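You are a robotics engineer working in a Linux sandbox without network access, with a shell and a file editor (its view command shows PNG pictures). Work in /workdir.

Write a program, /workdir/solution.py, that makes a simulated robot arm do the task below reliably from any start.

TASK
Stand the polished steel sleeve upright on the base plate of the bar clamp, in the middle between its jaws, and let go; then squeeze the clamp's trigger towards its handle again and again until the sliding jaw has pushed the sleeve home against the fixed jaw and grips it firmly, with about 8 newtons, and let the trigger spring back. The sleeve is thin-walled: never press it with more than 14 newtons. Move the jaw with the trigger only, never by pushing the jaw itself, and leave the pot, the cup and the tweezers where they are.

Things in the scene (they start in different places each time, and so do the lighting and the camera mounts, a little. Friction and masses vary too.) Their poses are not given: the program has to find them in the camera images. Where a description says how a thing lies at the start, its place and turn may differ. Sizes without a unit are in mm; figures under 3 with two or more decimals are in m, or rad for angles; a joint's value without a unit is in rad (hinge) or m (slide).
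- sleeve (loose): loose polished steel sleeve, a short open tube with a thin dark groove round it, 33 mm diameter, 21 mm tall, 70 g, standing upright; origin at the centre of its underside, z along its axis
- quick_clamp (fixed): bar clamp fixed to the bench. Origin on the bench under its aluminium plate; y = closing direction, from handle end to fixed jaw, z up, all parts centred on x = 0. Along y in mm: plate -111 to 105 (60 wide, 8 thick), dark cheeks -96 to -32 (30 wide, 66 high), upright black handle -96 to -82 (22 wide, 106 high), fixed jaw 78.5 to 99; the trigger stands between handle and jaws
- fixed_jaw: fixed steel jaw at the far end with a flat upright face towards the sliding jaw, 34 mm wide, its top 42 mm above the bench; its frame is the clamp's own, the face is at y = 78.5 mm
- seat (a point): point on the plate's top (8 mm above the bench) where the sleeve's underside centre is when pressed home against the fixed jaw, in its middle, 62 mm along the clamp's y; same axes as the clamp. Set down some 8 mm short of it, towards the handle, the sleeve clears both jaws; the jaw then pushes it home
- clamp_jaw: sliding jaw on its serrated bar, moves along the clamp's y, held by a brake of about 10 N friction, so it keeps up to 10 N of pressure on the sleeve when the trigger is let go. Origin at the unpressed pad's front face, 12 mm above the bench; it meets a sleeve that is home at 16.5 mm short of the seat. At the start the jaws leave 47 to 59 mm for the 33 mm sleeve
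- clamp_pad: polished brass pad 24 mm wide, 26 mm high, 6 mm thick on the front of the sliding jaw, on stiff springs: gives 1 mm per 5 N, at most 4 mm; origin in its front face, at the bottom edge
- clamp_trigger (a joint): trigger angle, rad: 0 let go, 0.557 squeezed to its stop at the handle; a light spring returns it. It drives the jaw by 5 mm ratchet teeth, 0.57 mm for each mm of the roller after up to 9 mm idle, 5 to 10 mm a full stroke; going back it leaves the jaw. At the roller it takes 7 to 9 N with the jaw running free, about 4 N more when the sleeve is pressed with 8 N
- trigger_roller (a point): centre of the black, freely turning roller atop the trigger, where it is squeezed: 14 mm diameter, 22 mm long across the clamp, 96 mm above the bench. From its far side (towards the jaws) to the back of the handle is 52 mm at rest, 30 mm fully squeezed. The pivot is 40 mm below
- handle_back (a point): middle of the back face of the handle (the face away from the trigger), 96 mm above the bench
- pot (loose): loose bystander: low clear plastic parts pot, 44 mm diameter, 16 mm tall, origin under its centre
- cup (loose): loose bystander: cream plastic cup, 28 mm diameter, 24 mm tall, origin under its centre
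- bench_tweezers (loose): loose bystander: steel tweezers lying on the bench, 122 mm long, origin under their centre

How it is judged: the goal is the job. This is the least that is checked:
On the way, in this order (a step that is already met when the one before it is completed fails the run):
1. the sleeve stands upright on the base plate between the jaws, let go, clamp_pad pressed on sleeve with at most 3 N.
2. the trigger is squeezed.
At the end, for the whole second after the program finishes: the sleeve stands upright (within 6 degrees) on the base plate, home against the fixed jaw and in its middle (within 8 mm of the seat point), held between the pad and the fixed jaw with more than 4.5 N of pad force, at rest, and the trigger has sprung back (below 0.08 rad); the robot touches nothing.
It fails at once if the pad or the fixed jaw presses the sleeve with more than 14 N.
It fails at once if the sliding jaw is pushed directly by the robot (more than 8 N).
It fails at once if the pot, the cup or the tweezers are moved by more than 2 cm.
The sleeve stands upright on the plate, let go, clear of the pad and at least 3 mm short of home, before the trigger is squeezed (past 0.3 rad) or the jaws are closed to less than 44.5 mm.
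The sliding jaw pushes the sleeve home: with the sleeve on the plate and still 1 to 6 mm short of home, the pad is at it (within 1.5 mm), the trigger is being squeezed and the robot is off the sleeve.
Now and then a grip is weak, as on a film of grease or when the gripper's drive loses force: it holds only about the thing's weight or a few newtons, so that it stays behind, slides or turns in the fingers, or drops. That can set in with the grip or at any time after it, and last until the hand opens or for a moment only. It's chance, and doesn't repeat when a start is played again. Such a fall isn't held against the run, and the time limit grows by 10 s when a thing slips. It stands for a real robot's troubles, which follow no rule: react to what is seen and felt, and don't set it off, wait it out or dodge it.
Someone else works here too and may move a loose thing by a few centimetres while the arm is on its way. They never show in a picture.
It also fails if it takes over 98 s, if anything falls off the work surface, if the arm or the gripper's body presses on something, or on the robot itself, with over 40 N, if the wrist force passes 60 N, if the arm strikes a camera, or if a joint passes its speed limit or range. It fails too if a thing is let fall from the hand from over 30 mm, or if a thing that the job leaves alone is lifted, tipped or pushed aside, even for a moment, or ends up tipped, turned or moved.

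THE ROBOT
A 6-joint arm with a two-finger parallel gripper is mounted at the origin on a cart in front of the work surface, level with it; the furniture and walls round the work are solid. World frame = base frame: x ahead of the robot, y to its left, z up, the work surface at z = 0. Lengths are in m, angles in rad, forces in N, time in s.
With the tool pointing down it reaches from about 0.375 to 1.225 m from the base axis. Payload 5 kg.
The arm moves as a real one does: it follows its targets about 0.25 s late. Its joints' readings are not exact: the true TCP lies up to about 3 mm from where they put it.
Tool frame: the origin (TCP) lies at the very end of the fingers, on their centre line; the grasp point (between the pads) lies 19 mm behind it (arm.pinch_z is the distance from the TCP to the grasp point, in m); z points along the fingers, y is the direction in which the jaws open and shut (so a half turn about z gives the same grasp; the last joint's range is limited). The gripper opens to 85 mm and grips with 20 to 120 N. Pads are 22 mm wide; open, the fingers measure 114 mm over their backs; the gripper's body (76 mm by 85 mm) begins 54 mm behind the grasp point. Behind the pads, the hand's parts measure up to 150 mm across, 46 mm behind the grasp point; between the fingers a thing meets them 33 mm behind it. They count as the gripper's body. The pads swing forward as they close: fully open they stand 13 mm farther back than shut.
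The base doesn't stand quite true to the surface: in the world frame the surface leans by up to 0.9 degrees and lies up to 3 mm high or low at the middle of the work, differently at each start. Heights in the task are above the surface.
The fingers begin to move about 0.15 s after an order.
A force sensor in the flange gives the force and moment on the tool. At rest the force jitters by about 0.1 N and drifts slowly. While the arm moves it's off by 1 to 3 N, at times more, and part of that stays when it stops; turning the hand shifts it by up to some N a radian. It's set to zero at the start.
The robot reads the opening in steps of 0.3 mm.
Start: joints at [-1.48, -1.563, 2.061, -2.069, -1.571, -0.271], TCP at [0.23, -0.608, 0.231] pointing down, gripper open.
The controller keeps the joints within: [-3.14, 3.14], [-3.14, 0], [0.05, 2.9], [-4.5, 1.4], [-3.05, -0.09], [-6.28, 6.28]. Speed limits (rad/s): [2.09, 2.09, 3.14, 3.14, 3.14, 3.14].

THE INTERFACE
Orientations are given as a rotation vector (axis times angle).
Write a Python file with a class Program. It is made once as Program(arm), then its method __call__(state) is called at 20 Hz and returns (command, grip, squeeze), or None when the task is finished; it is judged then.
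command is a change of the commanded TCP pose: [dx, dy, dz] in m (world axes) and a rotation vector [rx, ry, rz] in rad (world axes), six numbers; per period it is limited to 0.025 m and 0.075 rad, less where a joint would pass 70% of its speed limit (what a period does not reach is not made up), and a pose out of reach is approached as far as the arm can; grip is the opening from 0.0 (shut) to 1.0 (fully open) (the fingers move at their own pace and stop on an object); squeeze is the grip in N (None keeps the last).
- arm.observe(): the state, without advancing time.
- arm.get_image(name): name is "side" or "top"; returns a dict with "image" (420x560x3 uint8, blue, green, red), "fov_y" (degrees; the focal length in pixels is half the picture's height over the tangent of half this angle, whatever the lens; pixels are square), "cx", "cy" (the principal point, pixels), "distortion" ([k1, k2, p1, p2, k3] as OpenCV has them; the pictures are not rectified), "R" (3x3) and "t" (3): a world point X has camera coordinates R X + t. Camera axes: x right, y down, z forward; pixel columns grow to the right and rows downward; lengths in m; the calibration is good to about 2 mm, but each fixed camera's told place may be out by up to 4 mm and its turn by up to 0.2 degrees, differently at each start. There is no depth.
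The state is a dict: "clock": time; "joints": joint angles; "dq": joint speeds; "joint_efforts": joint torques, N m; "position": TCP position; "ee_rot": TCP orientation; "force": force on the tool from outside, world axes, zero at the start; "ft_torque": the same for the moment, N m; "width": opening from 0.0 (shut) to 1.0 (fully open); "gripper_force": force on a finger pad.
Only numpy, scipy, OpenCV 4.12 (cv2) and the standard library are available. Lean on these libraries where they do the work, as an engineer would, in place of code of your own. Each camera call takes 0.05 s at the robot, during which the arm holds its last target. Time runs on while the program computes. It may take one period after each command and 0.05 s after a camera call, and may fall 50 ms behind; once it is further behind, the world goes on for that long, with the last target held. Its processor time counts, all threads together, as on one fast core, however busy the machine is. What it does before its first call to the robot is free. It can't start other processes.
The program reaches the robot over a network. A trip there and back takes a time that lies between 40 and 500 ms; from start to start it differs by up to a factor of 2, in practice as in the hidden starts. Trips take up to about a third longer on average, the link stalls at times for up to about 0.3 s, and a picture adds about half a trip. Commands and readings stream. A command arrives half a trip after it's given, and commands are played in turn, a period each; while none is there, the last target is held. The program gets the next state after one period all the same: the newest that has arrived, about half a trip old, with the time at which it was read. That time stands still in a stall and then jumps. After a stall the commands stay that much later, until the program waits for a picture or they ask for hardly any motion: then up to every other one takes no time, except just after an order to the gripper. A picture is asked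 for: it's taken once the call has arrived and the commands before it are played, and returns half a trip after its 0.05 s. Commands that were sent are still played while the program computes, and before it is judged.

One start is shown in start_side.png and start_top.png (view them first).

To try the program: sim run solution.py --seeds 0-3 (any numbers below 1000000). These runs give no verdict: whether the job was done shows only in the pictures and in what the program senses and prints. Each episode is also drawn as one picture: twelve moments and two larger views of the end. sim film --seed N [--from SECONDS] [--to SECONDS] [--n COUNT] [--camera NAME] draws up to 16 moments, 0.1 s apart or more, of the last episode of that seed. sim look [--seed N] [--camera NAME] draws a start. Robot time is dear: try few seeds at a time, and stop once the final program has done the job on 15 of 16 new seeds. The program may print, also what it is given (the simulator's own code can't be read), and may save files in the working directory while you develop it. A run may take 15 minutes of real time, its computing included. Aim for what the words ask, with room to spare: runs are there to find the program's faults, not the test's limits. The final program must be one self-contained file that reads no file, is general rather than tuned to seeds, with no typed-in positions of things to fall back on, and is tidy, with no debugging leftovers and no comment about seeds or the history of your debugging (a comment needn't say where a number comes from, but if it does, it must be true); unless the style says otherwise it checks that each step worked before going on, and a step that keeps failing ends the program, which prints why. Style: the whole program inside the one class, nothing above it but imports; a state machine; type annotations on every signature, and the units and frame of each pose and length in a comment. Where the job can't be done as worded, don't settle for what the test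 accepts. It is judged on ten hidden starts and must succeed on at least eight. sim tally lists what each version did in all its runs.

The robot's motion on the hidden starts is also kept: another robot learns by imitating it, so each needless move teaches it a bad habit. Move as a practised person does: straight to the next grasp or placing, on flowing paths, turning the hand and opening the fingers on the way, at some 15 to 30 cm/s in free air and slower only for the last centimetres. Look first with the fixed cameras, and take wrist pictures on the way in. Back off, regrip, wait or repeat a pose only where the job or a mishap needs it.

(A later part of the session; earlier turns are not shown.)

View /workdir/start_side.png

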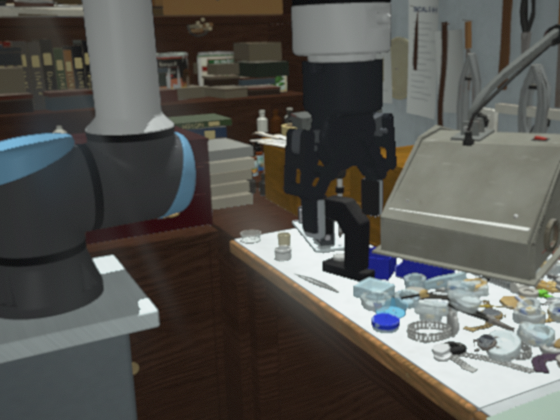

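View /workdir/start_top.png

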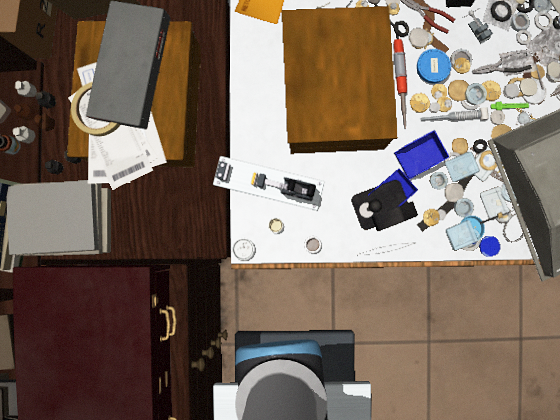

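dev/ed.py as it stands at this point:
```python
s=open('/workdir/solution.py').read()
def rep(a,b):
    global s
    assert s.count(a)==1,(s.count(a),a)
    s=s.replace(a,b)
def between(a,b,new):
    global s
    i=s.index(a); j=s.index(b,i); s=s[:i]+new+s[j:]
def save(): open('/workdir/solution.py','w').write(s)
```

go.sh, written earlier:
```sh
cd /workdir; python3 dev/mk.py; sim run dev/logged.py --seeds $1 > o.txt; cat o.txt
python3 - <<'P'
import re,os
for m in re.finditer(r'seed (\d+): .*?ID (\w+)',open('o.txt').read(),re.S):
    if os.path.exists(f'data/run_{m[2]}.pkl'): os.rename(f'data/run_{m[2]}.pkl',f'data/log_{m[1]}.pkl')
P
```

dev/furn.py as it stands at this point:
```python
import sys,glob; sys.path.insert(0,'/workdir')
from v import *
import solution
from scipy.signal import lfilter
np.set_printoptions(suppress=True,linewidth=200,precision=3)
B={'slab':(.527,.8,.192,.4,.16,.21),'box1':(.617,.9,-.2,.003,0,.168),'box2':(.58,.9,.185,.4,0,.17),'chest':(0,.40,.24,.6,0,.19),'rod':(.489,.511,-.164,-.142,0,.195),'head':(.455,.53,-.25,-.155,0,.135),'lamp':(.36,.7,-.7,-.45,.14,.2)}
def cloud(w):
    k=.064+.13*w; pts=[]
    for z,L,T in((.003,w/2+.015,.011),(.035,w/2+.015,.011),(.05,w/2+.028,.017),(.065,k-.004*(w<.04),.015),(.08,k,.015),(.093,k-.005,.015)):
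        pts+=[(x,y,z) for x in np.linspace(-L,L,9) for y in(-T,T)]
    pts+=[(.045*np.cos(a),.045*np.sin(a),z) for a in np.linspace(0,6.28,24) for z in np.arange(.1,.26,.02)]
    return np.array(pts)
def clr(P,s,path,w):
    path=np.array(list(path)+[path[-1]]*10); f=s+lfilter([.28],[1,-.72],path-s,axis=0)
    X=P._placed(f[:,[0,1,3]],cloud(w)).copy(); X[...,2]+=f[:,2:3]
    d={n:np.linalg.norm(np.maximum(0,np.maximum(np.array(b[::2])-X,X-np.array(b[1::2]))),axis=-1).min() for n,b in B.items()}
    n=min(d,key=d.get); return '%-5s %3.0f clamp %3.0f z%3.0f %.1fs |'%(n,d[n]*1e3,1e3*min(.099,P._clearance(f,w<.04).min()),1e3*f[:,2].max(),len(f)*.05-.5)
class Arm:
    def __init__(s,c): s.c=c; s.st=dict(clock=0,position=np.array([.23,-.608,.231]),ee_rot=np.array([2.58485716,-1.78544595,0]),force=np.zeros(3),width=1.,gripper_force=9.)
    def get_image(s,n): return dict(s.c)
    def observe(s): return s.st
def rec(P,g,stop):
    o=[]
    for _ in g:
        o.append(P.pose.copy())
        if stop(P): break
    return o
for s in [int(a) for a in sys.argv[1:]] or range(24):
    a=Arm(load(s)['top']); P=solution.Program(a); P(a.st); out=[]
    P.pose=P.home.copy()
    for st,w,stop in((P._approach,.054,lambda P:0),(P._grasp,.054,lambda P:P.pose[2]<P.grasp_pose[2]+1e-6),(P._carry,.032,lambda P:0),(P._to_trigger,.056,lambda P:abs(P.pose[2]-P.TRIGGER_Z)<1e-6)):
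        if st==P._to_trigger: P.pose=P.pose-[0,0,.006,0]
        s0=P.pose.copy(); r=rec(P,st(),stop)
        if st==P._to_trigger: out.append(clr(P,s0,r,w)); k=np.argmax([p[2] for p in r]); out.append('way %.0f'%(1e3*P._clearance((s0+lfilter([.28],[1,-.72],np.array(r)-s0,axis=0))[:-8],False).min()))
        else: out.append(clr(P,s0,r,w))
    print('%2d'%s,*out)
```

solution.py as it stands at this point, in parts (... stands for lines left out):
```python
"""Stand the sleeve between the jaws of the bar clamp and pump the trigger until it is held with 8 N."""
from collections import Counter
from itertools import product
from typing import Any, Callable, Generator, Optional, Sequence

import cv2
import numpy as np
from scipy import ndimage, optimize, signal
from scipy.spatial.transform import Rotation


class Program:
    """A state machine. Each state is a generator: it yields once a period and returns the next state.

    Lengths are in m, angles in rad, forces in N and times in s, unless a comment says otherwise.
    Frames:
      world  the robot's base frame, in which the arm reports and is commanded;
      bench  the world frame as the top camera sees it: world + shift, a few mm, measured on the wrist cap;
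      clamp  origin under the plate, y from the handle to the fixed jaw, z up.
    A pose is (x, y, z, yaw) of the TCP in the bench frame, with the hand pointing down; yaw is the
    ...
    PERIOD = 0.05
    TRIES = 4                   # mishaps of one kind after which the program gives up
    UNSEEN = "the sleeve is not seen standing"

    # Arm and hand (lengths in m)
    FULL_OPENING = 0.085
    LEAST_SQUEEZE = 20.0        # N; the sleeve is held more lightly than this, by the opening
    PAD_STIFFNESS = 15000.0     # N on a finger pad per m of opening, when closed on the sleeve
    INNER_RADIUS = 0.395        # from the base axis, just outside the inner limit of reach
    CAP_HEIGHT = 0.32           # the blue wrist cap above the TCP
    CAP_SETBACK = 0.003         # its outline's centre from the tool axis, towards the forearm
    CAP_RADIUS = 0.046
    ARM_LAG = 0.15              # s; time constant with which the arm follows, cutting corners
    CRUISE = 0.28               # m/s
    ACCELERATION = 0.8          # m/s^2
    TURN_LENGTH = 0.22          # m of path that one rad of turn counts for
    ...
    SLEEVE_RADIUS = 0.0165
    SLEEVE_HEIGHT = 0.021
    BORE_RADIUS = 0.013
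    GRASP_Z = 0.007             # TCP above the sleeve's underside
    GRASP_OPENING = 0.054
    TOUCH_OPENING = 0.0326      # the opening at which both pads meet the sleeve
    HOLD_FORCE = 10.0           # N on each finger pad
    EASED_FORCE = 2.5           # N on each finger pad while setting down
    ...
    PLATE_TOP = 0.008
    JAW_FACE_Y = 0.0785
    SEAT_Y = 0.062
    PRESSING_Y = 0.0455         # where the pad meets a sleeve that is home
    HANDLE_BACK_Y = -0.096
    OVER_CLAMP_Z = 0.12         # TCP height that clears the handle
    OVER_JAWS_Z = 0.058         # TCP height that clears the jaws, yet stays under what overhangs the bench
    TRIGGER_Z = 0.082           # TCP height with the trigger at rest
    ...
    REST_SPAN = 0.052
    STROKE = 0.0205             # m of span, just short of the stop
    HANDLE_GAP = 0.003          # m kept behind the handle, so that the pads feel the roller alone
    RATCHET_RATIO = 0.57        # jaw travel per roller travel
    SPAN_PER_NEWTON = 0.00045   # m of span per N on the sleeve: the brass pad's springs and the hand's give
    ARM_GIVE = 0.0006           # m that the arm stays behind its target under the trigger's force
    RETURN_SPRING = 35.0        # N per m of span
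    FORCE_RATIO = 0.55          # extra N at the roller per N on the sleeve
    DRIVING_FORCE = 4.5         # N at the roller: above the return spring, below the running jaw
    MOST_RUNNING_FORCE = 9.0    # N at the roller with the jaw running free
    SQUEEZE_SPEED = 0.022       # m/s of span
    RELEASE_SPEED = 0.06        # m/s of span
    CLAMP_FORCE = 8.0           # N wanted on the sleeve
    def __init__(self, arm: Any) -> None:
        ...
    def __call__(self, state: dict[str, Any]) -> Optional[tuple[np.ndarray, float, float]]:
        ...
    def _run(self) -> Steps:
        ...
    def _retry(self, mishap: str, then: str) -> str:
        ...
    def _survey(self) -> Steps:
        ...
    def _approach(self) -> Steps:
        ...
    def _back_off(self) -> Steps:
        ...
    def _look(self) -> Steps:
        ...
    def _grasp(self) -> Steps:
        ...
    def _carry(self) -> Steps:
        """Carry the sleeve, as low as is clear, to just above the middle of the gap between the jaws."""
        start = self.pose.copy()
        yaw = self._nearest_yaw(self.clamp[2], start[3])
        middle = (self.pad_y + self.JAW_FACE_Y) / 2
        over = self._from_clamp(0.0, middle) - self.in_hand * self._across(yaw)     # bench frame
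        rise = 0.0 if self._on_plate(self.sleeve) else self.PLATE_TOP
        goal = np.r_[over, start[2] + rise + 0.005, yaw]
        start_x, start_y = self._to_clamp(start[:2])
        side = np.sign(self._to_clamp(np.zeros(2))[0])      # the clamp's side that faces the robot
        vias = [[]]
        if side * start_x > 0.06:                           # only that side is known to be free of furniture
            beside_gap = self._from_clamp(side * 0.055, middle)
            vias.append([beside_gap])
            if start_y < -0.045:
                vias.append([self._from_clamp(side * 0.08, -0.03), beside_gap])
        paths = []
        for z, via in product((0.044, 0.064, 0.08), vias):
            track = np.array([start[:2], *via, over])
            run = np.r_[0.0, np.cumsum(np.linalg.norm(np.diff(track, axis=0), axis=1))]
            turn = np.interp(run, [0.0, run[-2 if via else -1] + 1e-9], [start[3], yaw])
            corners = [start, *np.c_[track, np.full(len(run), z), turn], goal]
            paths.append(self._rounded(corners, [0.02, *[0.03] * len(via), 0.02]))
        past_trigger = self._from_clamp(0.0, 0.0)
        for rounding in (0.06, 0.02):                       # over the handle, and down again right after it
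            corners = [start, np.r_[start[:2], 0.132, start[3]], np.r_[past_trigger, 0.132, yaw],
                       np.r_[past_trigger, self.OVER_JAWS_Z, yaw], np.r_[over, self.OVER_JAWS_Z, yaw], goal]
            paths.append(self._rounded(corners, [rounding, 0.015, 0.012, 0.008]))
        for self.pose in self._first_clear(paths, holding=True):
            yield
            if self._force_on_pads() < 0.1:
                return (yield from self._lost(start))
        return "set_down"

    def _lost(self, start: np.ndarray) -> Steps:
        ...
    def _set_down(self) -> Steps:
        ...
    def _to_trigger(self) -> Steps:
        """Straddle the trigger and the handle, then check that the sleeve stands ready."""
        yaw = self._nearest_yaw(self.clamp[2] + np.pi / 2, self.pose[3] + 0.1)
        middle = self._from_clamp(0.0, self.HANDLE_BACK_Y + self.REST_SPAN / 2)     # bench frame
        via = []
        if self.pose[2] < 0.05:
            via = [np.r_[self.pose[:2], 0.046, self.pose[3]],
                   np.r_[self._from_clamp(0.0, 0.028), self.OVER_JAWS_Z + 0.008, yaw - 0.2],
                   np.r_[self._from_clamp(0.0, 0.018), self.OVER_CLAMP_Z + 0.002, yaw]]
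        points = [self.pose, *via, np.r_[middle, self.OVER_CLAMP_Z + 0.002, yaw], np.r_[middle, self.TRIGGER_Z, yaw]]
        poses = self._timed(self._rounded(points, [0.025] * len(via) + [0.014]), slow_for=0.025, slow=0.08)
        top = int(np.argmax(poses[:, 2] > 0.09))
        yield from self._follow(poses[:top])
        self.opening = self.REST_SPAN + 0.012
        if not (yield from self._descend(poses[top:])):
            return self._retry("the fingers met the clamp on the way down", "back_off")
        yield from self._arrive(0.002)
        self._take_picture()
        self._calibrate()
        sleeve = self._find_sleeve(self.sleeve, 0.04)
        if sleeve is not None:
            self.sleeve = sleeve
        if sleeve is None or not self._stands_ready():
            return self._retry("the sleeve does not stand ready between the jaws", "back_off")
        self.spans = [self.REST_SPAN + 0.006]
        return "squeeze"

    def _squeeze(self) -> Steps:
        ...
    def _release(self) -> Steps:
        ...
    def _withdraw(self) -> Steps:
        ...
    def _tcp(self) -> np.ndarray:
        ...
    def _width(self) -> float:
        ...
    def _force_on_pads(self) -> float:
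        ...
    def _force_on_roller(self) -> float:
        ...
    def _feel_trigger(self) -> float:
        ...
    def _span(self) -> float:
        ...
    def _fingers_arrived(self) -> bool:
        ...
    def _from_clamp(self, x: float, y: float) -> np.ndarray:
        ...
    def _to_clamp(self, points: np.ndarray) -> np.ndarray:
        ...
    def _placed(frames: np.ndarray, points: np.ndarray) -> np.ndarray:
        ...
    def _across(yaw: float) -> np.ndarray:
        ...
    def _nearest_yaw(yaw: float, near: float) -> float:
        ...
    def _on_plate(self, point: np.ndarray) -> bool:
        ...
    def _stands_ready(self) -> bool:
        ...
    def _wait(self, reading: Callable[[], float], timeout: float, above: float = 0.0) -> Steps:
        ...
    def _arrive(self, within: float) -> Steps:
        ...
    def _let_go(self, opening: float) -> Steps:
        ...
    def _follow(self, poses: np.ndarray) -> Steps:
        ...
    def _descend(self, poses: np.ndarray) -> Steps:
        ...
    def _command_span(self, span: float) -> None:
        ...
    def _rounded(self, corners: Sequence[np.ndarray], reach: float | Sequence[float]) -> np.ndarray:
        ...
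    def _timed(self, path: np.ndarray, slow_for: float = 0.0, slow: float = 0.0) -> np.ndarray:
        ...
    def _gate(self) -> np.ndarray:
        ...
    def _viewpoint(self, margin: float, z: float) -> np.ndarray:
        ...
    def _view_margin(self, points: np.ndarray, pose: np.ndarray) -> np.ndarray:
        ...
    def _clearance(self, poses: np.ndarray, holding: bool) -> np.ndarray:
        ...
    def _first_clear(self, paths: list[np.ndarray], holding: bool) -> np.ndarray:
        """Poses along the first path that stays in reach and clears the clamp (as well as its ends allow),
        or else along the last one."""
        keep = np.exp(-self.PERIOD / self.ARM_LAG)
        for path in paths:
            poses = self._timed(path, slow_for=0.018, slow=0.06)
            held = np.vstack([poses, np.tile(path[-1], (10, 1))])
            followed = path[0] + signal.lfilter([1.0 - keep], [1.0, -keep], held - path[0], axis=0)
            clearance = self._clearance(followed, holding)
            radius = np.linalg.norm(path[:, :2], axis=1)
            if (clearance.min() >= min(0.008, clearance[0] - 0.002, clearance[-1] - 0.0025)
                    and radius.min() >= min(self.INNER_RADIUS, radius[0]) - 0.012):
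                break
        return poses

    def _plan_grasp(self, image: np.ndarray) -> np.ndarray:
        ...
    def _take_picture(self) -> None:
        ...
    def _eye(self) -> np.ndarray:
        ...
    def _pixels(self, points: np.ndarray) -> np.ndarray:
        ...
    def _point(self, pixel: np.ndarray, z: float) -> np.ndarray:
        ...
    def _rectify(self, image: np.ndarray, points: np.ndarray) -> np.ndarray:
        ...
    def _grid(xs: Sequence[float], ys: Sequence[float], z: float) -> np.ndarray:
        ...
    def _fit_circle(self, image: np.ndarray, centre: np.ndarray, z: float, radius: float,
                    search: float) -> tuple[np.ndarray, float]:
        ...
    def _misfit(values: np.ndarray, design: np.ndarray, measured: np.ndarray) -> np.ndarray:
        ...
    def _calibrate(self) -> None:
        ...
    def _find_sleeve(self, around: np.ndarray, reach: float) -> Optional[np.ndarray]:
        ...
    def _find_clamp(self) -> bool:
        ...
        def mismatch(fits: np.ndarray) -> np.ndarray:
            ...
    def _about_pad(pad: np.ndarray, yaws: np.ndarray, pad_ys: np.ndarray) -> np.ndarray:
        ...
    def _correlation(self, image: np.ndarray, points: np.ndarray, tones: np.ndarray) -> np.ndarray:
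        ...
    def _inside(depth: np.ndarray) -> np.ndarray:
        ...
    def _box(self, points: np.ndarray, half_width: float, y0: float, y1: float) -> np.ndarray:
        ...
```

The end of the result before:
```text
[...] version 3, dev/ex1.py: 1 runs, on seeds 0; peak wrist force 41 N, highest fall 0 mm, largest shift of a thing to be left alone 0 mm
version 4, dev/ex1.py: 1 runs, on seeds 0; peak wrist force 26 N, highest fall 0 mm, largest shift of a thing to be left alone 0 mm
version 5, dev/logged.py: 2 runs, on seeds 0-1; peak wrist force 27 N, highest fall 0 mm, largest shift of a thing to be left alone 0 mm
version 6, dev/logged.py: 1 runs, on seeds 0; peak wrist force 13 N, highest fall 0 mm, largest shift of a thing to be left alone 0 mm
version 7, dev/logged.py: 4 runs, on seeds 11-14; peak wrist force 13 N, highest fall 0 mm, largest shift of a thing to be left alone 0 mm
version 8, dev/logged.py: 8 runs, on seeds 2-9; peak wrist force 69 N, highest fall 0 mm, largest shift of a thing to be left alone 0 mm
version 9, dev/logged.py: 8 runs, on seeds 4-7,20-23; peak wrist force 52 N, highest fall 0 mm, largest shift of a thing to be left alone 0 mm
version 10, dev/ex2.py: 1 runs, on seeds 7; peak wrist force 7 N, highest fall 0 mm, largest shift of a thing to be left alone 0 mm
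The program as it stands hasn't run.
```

```bash
cd /workdir/dev; python3 furn.py; cat > dbg.py <<'E'
exec(open('furn.py').read().split("for s in [int")[0])
for s in (7,14,21):
    a=Arm(load(s)['top']); P=solution.Program(a); P(a.st); P.pose=P.home.copy()
    print(s,'clamp',P.clamp,'sleeve',P.sleeve,P._to_clamp(P.sleeve),P.pad_y)
    rec(P,P._approach(),lambda P:0); rec(P,P._grasp(),lambda P:P.pose[2]<P.grasp_pose[2]+1e-6)
    s0=P.pose.copy(); r=np.array(rec(P,P._carry(),lambda P:0))
    path=np.array(list(r)+[r[-1]]*10); f=s0+lfilter([.28],[1,-.72],path-s0,axis=0)
    c=P._clearance(f,True)
    X=P._placed(f[:,[0,1,3]],cloud(.032)).copy(); X[...,2]+=f[:,2:3]; b=B['slab']
    d=np.linalg.norm(np.maximum(0,np.maximum(np.array(b[::2])-X,X-np.array(b[1::2]))),axis=-1).min(1)
    if s!=14:
      for i in range(0,len(f),2): print(np.round(P._to_clamp(f[i,:2])*1e3),round(f[i,2]*1e3),round(f[i,3]-P.clamp[2],2),round(c[i]*1e3),round(d[i]*1e3))
E
python3 dbg.py
```

```bash
cd /workdir; sim look --seed 21; sim look --seed 7 --camera side; ls *.png
```

```text
 0 lamp   42 clamp  73 z231 2.6s | rod    61 clamp  10 z 70 1.3s | box2   34 clamp   9 z 64 2.1s | box1   21 clamp -12 z120 2.7s | way 10
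 1 lamp   37 clamp  45 z231 2.8s | chest  89 clamp  45 z 70 1.2s | slab   40 clamp   8 z 43 1.3s | box2   37 clamp -12 z120 2.7s | way 9
 2 head   21 clamp  93 z231 2.8s | head   29 clamp  16 z 70 1.2s | box1   31 clamp   9 z 80 2.1s | box1   39 clamp -12 z120 2.7s | way 11
 3 lamp   41 clamp  63 z231 2.5s | head   62 clamp  12 z 70 1.2s | box2   40 clamp   8 z 64 2.1s | box1   28 clamp -12 z120 2.7s | way 8
 4 lamp   41 clamp  49 z231 2.6s | rod    64 clamp  13 z 70 1.2s | box1   40 clamp   7 z 64 2.1s | rod    30 clamp -12 z120 2.7s | way 7
 5 head   16 clamp  99 z231 2.2s | head    9 clamp  57 z 70 1.2s | rod    25 clamp  11 z 64 2.2s | box2   32 clamp -12 z120 2.7s | way 11
 6 head   35 clamp  57 z231 2.7s | rod    88 clamp  23 z 70 1.2s | box2   45 clamp   8 z 63 1.6s | box1   30 clamp -12 z120 2.7s | way 9
 7 rod    27 clamp  93 z231 2.7s | box1   16 clamp  14 z 70 1.2s | slab    6 clamp   2 z132 2.8s | slab    5 clamp -12 z120 2.7s | way 8
 8 head   17 clamp  91 z231 2.7s | head   22 clamp  10 z 70 1.2s | box1   27 clamp   9 z 80 2.0s | box1   24 clamp -12 z120 2.7s | way 11
 9 head   36 clamp  55 z231 2.8s | slab   74 clamp  10 z 70 1.2s | box2   37 clamp  10 z 43 1.2s | box1   19 clamp -12 z120 2.7s | way 11
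10 head   36 clamp  79 z231 2.6s | rod    71 clamp  40 z 70 1.2s | box1   40 clamp   9 z 63 1.6s | rod    22 clamp -12 z120 2.7s | way 10
11 lamp   39 clamp  36 z231 2.6s | head   81 clamp  12 z 70 1.2s | slab   30 clamp   6 z 64 2.0s | box2   30 clamp -12 z120 2.7s | way 7
12 head   31 clamp  44 z231 2.6s | rod    49 clamp  13 z 70 1.2s | box1   32 clamp   6 z 64 1.8s | rod    21 clamp -12 z120 2.7s | way 7
13 lamp   37 clamp  35 z231 2.7s | slab   89 clamp  31 z 70 1.2s | slab   32 clamp   7 z 63 1.6s | box2   34 clamp -12 z120 2.7s | way 7
14 head   23 clamp  99 z231 2.5s | rod    28 clamp  40 z 70 1.2s | slab   32 clamp   3 z132 2.9s | slab   28 clamp -12 z120 2.7s | way 10
15 lamp   41 clamp  73 z231 2.7s | slab   68 clamp  62 z 70 1.3s | box1   30 clamp   9 z 44 1.6s | rod    18 clamp -12 z120 2.7s | way 10
16 head   34 clamp  75 z231 2.6s | rod    65 clamp  39 z 70 1.2s | box1   26 clamp  11 z 43 1.4s | head   18 clamp -12 z120 2.7s | way 11
17 head   39 clamp  62 z231 2.5s | head   59 clamp  10 z 70 1.2s | box1   51 clamp   8 z 64 1.9s | rod    29 clamp -12 z120 2.7s | way 8
18 lamp   42 clamp  65 z231 2.6s | rod    70 clamp  14 z 70 1.3s | box2   51 clamp   8 z 44 1.7s | box1   22 clamp -12 z120 2.7s | way 10
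19 head   31 clamp  79 z231 2.8s | head   46 clamp  10 z 70 1.2s | slab   31 clamp   9 z 80 2.0s | slab   28 clamp -12 z120 2.7s | way 11
20 lamp   39 clamp  75 z231 2.7s | slab   85 clamp  35 z 70 1.2s | box1   36 clamp   8 z 63 1.6s | head   19 clamp -12 z120 2.7s | way 9
21 head   19 clamp  97 z231 2.6s | rod    20 clamp  19 z 70 1.2s | slab    6 clamp   0 z132 2.8s | slab    2 clamp -12 z120 2.7s | way 7
22 lamp   37 clamp  57 z231 2.7s | slab   88 clamp  26 z 70 1.2s | box2   38 clamp  10 z 43 1.2s | box2   26 clamp -12 z120 2.7s | way 11
23 head   14 clamp  99 z231 2.3s | head   11 clamp  50 z 70 1.2s | rod    36 clamp   7 z 64 2.2s | box1   34 clamp -12 z120 2.7s | way 8
7 clamp [0.471 0.153 6.228] sleeve [0.531 0.007] [ 0.067 -0.142] 0.02830430522991354
[  67. -142.] 7 -9.42 15 140
[  67. -142.] 10 -9.42 15 140
[  67. -142.] 19 -9.42 15 140
[  67. -142.] 34 -9.42 15 140
[  67. -142.] 54 -9.42 27 140
[  67. -142.] 77 -9.42 42 140
[  67. -141.] 97 -9.42 42 140
[  66. -138.] 112 -9.42 45 137
[  63. -132.] 122 -9.42 1000 130
[  57. -119.] 127 -9.42 1000 118
[  48. -101.] 129 -9.42 1000 100
[ 38. -79.] 131 -9.42 1000 81
[ 27. -57.] 131 -9.42 1000 62
[ 17. -37.] 132 -9.42 1000 48
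[ 10. -21.] 130 -9.42 1000 38
[  5. -11.] 125 -9.42 1000 32
[ 3. -6.] 115 -9.42 22 26
[ 1. -3.] 99 -9.42 24 24
[ 1. -1.] 83 -9.42 26 24
[0. 2.] 72 -9.42 18 22
[ 0. 10.] 65 -9.42 25 18
[ 0. 23.] 62 -9.42 38 8
[ 0. 35.] 60 -9.42 51 7
[ 0. 44.] 55 -9.42 18 9
[ 0. 48.] 48 -9.42 4 8
[ 0. 51.] 41 -9.42 6 8
[ 0. 52.] 35 -9.42 7 8
[ 0. 53.] 29 -9.42 8 8
[ 0. 53.] 25 -9.42 8 8
[ 0. 53.] 22 -9.42 8 8
[ 0. 53.] 21 -9.42 9 8
[ 0. 53.] 21 -9.42 9 8
[ 0. 53.] 20 -9.42 9 8
14 clamp [0.436 0.121 6.199] sleeve [ 0.47  -0.057] [ 0.048 -0.174] 0.024704258234743467
21 clamp [0.47  0.113 5.991] sleeve [ 0.48 -0.05] [ 0.057 -0.153] 0.03055169926940202
[  57. -153.] 7 -9.42 19 202
[  57. -153.] 10 -9.42 19 202
[  57. -153.] 19 -9.42 19 202
[  57. -153.] 34 -9.42 19 202
[  57. -153.] 55 -9.42 38 202
[  57. -153.] 78 -9.42 47 202
[  57. -152.] 98 -9.42 47 201
[  55. -149.] 113 -9.42 45 198
[  53. -141.] 122 -9.42 1000 190
[  47. -128.] 127 -9.42 1000 177
[  40. -108.] 129 -9.42 1000 157
[ 32. -86.] 131 -9.42 1000 135
[ 23. -62.] 131 -9.42 1000 111
[ 15. -40.] 132 -9.42 1000 91
[  9. -23.] 131 -9.42 1000 77
[  5. -12.] 126 -9.42 1000 66
[ 2. -6.] 115 -9.42 21 59
[ 1. -3.] 100 -9.42 24 56
[ 1. -2.] 84 -9.42 26 54
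[0. 2.] 72 -9.42 17 51
[ 0. 10.] 65 -9.42 25 44
[ 0. 22.] 62 -9.42 38 32
[ 0. 35.] 60 -9.42 51 21
[ 0. 44.] 56 -9.42 18 13
[ 0. 49.] 48 -9.42 2 9
[ 0. 52.] 41 -9.42 5 7
[ 0. 53.] 35 -9.42 6 7
[ 0. 54.] 29 -9.42 7 6
[ 0. 54.] 25 -9.42 7 6
[ 0. 54.] 22 -9.42 7 6
[ 0. 54.] 21 -9.42 7 6
[ 0. 54.] 21 -9.42 7 6
[ 0. 54.] 20 -9.42 7 6
```

```text
picture: /workdir/pics/look_20.png
picture: /workdir/pics/look_21.png
start_side.png
start_top.png
z.png
z2.png
z3.png
```

```bash
cd /workdir/dev; cp ../solution.py sol_bak.py; python3 - <<'E'
from ed import *
rep("self.pose[3] + 0.1)","self.pose[3] - 0.1)")
rep("yaw - 0.2]","yaw + 0.2]")
rep("""        for path in paths:
            poses = self._timed(path, slow_for=0.018, slow=0.06)""","""        for path, slow_for in product(paths, (0.018, 0.04)):
            poses = self._timed(path, slow_for, slow=0.06)""")
save()
E
python3 furn.py; python3 - <<'E'
exec(open('/workdir/dev/furn.py').read().split("for s in [int")[0])
for s in range(24):
    a=Arm(load(s)['top']); P=solution.Program(a); P(a.st); print(s,P.clamp, P._to_clamp(P.sleeve))
E
```

```text
 0 lamp   42 clamp  73 z231 2.6s | rod    61 clamp  10 z 70 1.3s | box2   34 clamp   9 z 64 2.1s | box1   21 clamp -12 z120 2.7s | way 10
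 1 lamp   37 clamp  45 z231 2.8s | chest  89 clamp  45 z 70 1.2s | slab   40 clamp   8 z 43 1.3s | slab   37 clamp -12 z120 2.7s | way 9
 2 head   21 clamp  93 z231 2.8s | head   29 clamp  16 z 70 1.2s | box1   31 clamp   9 z 80 2.1s | box1   18 clamp -12 z120 2.7s | way 11
 3 lamp   41 clamp  63 z231 2.5s | head   62 clamp  12 z 70 1.2s | box2   40 clamp   8 z 64 2.1s | box1   15 clamp -12 z120 2.7s | way 8
 4 lamp   41 clamp  49 z231 2.6s | rod    64 clamp  13 z 70 1.2s | box1   40 clamp   6 z 44 2.1s | box1   10 clamp -12 z120 2.7s | way 7
 5 head   16 clamp  99 z231 2.2s | head    9 clamp  57 z 70 1.2s | rod    25 clamp  11 z 64 2.2s | box2   29 clamp -12 z120 2.7s | way 11
 6 head   35 clamp  57 z231 2.7s | rod    88 clamp  23 z 70 1.2s | box2   45 clamp   8 z 63 1.6s | box1   17 clamp -12 z120 2.7s | way 9
 7 rod    27 clamp  93 z231 2.7s | box1   16 clamp  14 z 70 1.2s | slab    6 clamp   3 z132 3.0s | slab    8 clamp -12 z120 2.7s | way 8
 8 head   17 clamp  91 z231 2.7s | head   22 clamp  10 z 70 1.2s | box1   27 clamp   9 z 80 2.0s | box1   17 clamp -12 z120 2.7s | way 11
 9 head   36 clamp  55 z231 2.8s | slab   74 clamp  10 z 70 1.2s | box2   37 clamp  10 z 43 1.2s | box1   19 clamp -12 z120 2.7s | way 11
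10 head   36 clamp  79 z231 2.6s | rod    71 clamp  40 z 70 1.2s | box1   40 clamp   8 z 44 1.6s | box1    5 clamp -12 z120 2.7s | way 10
11 lamp   39 clamp  36 z231 2.6s | head   81 clamp  12 z 70 1.2s | slab   30 clamp   6 z 64 2.0s | slab   29 clamp -12 z120 2.7s | way 7
12 head   31 clamp  44 z231 2.6s | rod    49 clamp  13 z 70 1.2s | box1   32 clamp   6 z 64 1.8s | box1    8 clamp -12 z120 2.7s | way 7
13 lamp   37 clamp  35 z231 2.7s | slab   89 clamp  31 z 70 1.2s | slab   32 clamp   7 z 63 1.6s | box2   33 clamp -12 z120 2.7s | way 7
14 head   23 clamp  99 z231 2.5s | rod    28 clamp  40 z 70 1.2s | slab   31 clamp   5 z132 3.1s | chest  18 clamp -12 z120 2.7s | way 10
15 lamp   41 clamp  73 z231 2.7s | slab   68 clamp  62 z 70 1.3s | box1   30 clamp   9 z 44 1.6s | box1    3 clamp -12 z120 2.7s | way 10
16 head   34 clamp  75 z231 2.6s | rod    65 clamp  39 z 70 1.2s | box1   26 clamp  11 z 43 1.4s | box1    0 clamp -12 z120 2.7s | way 11
17 head   39 clamp  62 z231 2.5s | head   59 clamp  10 z 70 1.2s | box1   51 clamp   8 z 64 1.9s | box1   23 clamp -12 z120 2.7s | way 8
18 lamp   42 clamp  65 z231 2.6s | rod    70 clamp  14 z 70 1.3s | box2   51 clamp   8 z 44 1.7s | box1   11 clamp -12 z120 2.7s | way 10
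19 head   31 clamp  79 z231 2.8s | head   46 clamp  10 z 70 1.2s | slab   31 clamp   9 z 80 2.0s | slab   26 clamp -12 z120 2.7s | way 11
20 lamp   39 clamp  75 z231 2.7s | slab   85 clamp  35 z 70 1.2s | box1   36 clamp   8 z 63 1.6s | box1    8 clamp -12 z120 2.7s | way 9
21 head   19 clamp  97 z231 2.6s | rod    20 clamp  19 z 70 1.2s | slab    6 clamp   2 z132 3.0s | slab    6 clamp -12 z120 2.7s | way 7
22 lamp   37 clamp  57 z231 2.7s | slab   88 clamp  26 z 70 1.2s | box2   38 clamp  10 z 43 1.2s | box1   31 clamp -12 z120 2.7s | way 11
23 head   14 clamp  99 z231 2.3s | head   11 clamp  50 z 70 1.2s | rod    36 clamp   7 z 64 2.2s | box1   23 clamp -12 z120 2.7s | way 8
0 [0.563 0.056 6.192] [-0.075 -0.04 ]
1 [0.527 0.054 6.089] [-0.117  0.032]
2 [0.557 0.045 5.982] [-0.088 -0.071]
3 [0.567 0.048 6.014] [-0.081 -0.056]
4 [0.549 0.024 6.013] [-0.075 -0.022]
5 [0.549 0.059 5.974] [-0.084 -0.184]
6 [0.561 0.044 6.069] [-0.109  0.   ]
7 [0.471 0.153 6.228] [ 0.067 -0.142]
8 [0.568 0.05  6.079] [-0.085 -0.08 ]
9 [0.562 0.057 6.252] [-0.081  0.023]
10 [0.552 0.01  6.235] [-0.126  0.006]
11 [0.53  0.061 6.003] [-0.089 -0.054]
12 [0.545 0.017 5.995] [-0.103 -0.033]
13 [0.54  0.057 5.961] [-0.108  0.   ]
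14 [0.436 0.121 6.199] [ 0.048 -0.174]
15 [0.551 0.011 6.071] [-0.134  0.068]
16 [ 0.552 -0.001  6.232] [-0.119  0.019]
17 [0.538 0.025 6.154] [-0.099 -0.051]
18 [0.565 0.038 6.151] [-0.077 -0.001]
19 [0.519 0.066 6.137] [-0.088 -0.044]
20 [0.546 0.001 0.002] [-0.113  0.089]
21 [0.47  0.113 5.991] [ 0.057 -0.153]
22 [ 0.548  0.058 -0.055] [-0.097  0.018]
23 [0.559 0.051 6.03 ] [-0.108 -0.155]
```

```bash
cd /workdir/dev; cp sol_bak.py ../solution.py; python3 - <<'E'
from ed import *
rep('''"""Stand the sleeve between the jaws of the bar clamp and pump the trigger until it is held with 8 N."""
''','')
rep('''    """A state machine. Each state is a generator: it yields once a period and returns the next state.
''','''    """Stand the sleeve between the jaws of the bar clamp and pump the trigger until it is held with 8 N.

    A state machine. Each state is a generator: it yields once a period and returns the next state.
''')
rep("""        yaw = self._nearest_yaw(self.clamp[2] + np.pi / 2, self.pose[3] + 0.1)
""","""        # Of the two quarter turns, take the one that swings the far knuckle away from the nearer furniture.
        sense = 1.0 if np.arctan2(self.pose[1], self.pose[0]) < self.FREE_BEARING else -1.0
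        yaw = self._nearest_yaw(self.clamp[2] + np.pi / 2, self.pose[3] + 0.1 * sense)
""")
rep("yaw - 0.2]","yaw - 0.2 * sense]")
rep("""    CAP_HEIGHT =""","""    FREE_BEARING = 0.26         # rad, world frame; the furniture is nearer on the left beyond this bearing
    CAP_HEIGHT =""")
between("""        past_trigger = self._from""","""        for self.pose in self._first_clear(paths, holding=True)""","""        past_trigger = self._from_clamp(0.0, 0.004)
        for rounding in (0.06, 0.02):                       # over the handle, and down again right after it
            corners = [start, np.r_[start[:2], 0.132, start[3]], np.r_[past_trigger, 0.132, yaw],
                       np.r_[past_trigger, self.OVER_JAWS_Z, yaw], np.r_[over, self.OVER_JAWS_Z, yaw], goal]
            paths.append(self._rounded(corners, [rounding, 0.015, 0.012, 0.002]))
""")
save()
E
python3 furn.py 7 14 21; python3 dbg.py | tail -22
```

```text
 7 rod    27 clamp  93 z231 2.7s | box1   16 clamp  14 z 70 1.2s | slab    6 clamp   3 z132 2.8s | slab    8 clamp -12 z120 2.7s | way 8
14 head   23 clamp  99 z231 2.5s | rod    28 clamp  40 z 70 1.2s | slab   31 clamp   5 z132 2.9s | chest  18 clamp -12 z120 2.7s | way 10
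21 head   19 clamp  97 z231 2.6s | rod    20 clamp  19 z 70 1.2s | slab    6 clamp   2 z132 2.9s | slab    6 clamp -12 z120 2.7s | way 7
[ 25. -64.] 131 -9.42 1000 114
[ 17. -42.] 132 -9.42 1000 93
[ 10. -23.] 131 -9.42 1000 77
[  5. -11.] 128 -9.42 1000 65
[ 3. -4.] 119 -9.42 24 56
[1. 0.] 105 -9.42 28 52
[1. 2.] 89 -9.42 29 51
[0. 4.] 76 -9.42 20 49
[ 0. 10.] 67 -9.42 26 43
[ 0. 21.] 63 -9.42 37 33
[ 0. 34.] 60 -9.42 50 22
[ 0. 44.] 58 -9.42 59 13
[ 0. 49.] 52 -9.42 2 9
[ 0. 52.] 45 -9.42 5 7
[ 0. 53.] 38 -9.42 6 7
[ 0. 54.] 32 -9.42 7 6
[ 0. 54.] 26 -9.42 7 6
[ 0. 54.] 23 -9.42 7 6
[ 0. 54.] 22 -9.42 7 6
[ 0. 54.] 21 -9.42 7 6
[ 0. 54.] 20 -9.42 7 6
[ 0. 55.] 20 -9.42 7 6
```

```bash
cd /workdir/dev; python3 - <<'E'
from ed import *
between("""        past_trigger = self._from""","""        for self.pose in self._first_clear(paths, holding=True)""","""        past_trigger = self._from_clamp(0.0, 0.004)         # last choice: over the handle and down right after it
        corners = [start, np.r_[start[:2], 0.132, start[3]], np.r_[past_trigger, 0.132, yaw],
                   np.r_[past_trigger, self.OVER_JAWS_Z, yaw], np.r_[over, self.OVER_JAWS_Z, yaw], goal]
        paths.append(self._rounded(corners, [0.04, 0.02, 0.012, 0.002]))
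""")
save()
E
python3 furn.py 7 14 21; python3 dbg.py | tail -34; bash go.sh 7
```

```text
 7 rod    27 clamp  93 z231 2.7s | box1   16 clamp  14 z 70 1.2s | slab    6 clamp   3 z131 2.7s | slab    8 clamp -12 z120 2.7s | way 8
14 head   23 clamp  99 z231 2.5s | rod    28 clamp  40 z 70 1.2s | slab   31 clamp   5 z132 2.8s | chest  18 clamp -12 z120 2.7s | way 10
21 head   19 clamp  97 z231 2.6s | rod    20 clamp  19 z 70 1.2s | slab    6 clamp   2 z131 2.8s | slab    6 clamp -12 z120 2.7s | way 7
21 clamp [0.47  0.113 5.991] sleeve [ 0.48 -0.05] [ 0.057 -0.153] 0.03055169926940202
[  57. -153.] 7 -9.42 19 202
[  57. -153.] 10 -9.42 19 202
[  57. -153.] 19 -9.42 19 202
[  57. -153.] 33 -9.42 19 202
[  57. -153.] 54 -9.42 38 202
[  57. -152.] 76 -9.42 47 201
[  56. -150.] 96 -9.42 44 198
[  53. -143.] 111 -9.42 39 192
[  49. -131.] 121 -9.42 28 180
[  43. -114.] 126 -9.42 1000 163
[ 35. -92.] 129 -9.42 1000 141
[ 26. -69.] 130 -9.42 1000 118
[ 18. -46.] 131 -9.42 1000 96
[ 11. -27.] 131 -9.42 1000 79
[  6. -13.] 127 -9.42 1000 66
[ 3. -5.] 119 -9.42 23 57
[ 2. -1.] 104 -9.42 27 53
[1. 2.] 88 -9.42 29 51
[0. 4.] 75 -9.42 20 49
[ 0. 10.] 67 -9.42 26 43
[ 0. 22.] 63 -9.42 37 33
[ 0. 34.] 60 -9.42 50 22
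[ 0. 44.] 58 -9.42 59 13
[ 0. 49.] 52 -9.42 2 9
[ 0. 52.] 45 -9.42 5 7
[ 0. 53.] 38 -9.42 6 7
[ 0. 54.] 32 -9.42 7 6
[ 0. 54.] 26 -9.42 7 6
[ 0. 54.] 23 -9.42 7 6
[ 0. 54.] 22 -9.42 7 6
[ 0. 54.] 21 -9.42 7 6
[ 0. 54.] 20 -9.42 7 6
[ 0. 55.] 20 -9.42 7 6
seed 7: ran (20.61 s, 0.17 s of it while the program computed)
  peaks (forces smoothed over 0.04 s; joint_speed as a share of its limit): {'wrist_N': 12.34, 'joint_speed': 0.38}
      0.0 survey     sl(67.4,-141.7) pad 28.3 w 85.1 gf 0.0 z 231.4 P 0.0  
      2.9 look       sl(67.3,-141.7) pad 28.3 w 53.9 gf 0.0 z 70.4 P 0.0  
      3.5 grasp      sl(67.3,-141.7) pad 28.3 w 31.8 gf 10.1 z 7.1 P 0.0 inhand 0.8 
      6.0 carry      sl(67.3,-141.7) pad 28.3 w 31.8 gf 10.0 z 36.2 P 0.0  
      8.7 set_down   sl(-0.0,53.4) pad 28.3 w 37.1 gf 0.0 z 15.7 P 0.0  
      9.8 to_trigger sl(-0.1,53.3) pad 28.3 w 63.9 gf 0.0 z 82.4 P 0.0  
     13.3 squeeze    sl(-0.1,53.3) pad 37.5 w 34.8 gf 4.2 z 85.7 P 0.0  touch 50.7 run 7.73
     15.7 squeeze    sl(-0.1,53.3) pad 47.4 w 35.1 gf 6.1 z 85.6 P 6.7  touch 50.7 run 7.72
            seen [-0.3 62.2]
    The sleeve is at its seat, pressed with about 7.2 N.
     18.1 withdraw   sl(-0.1,53.3) pad 47.6 w 63.9 gf 0.0 z 125.1 P 7.2  
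1 run
```

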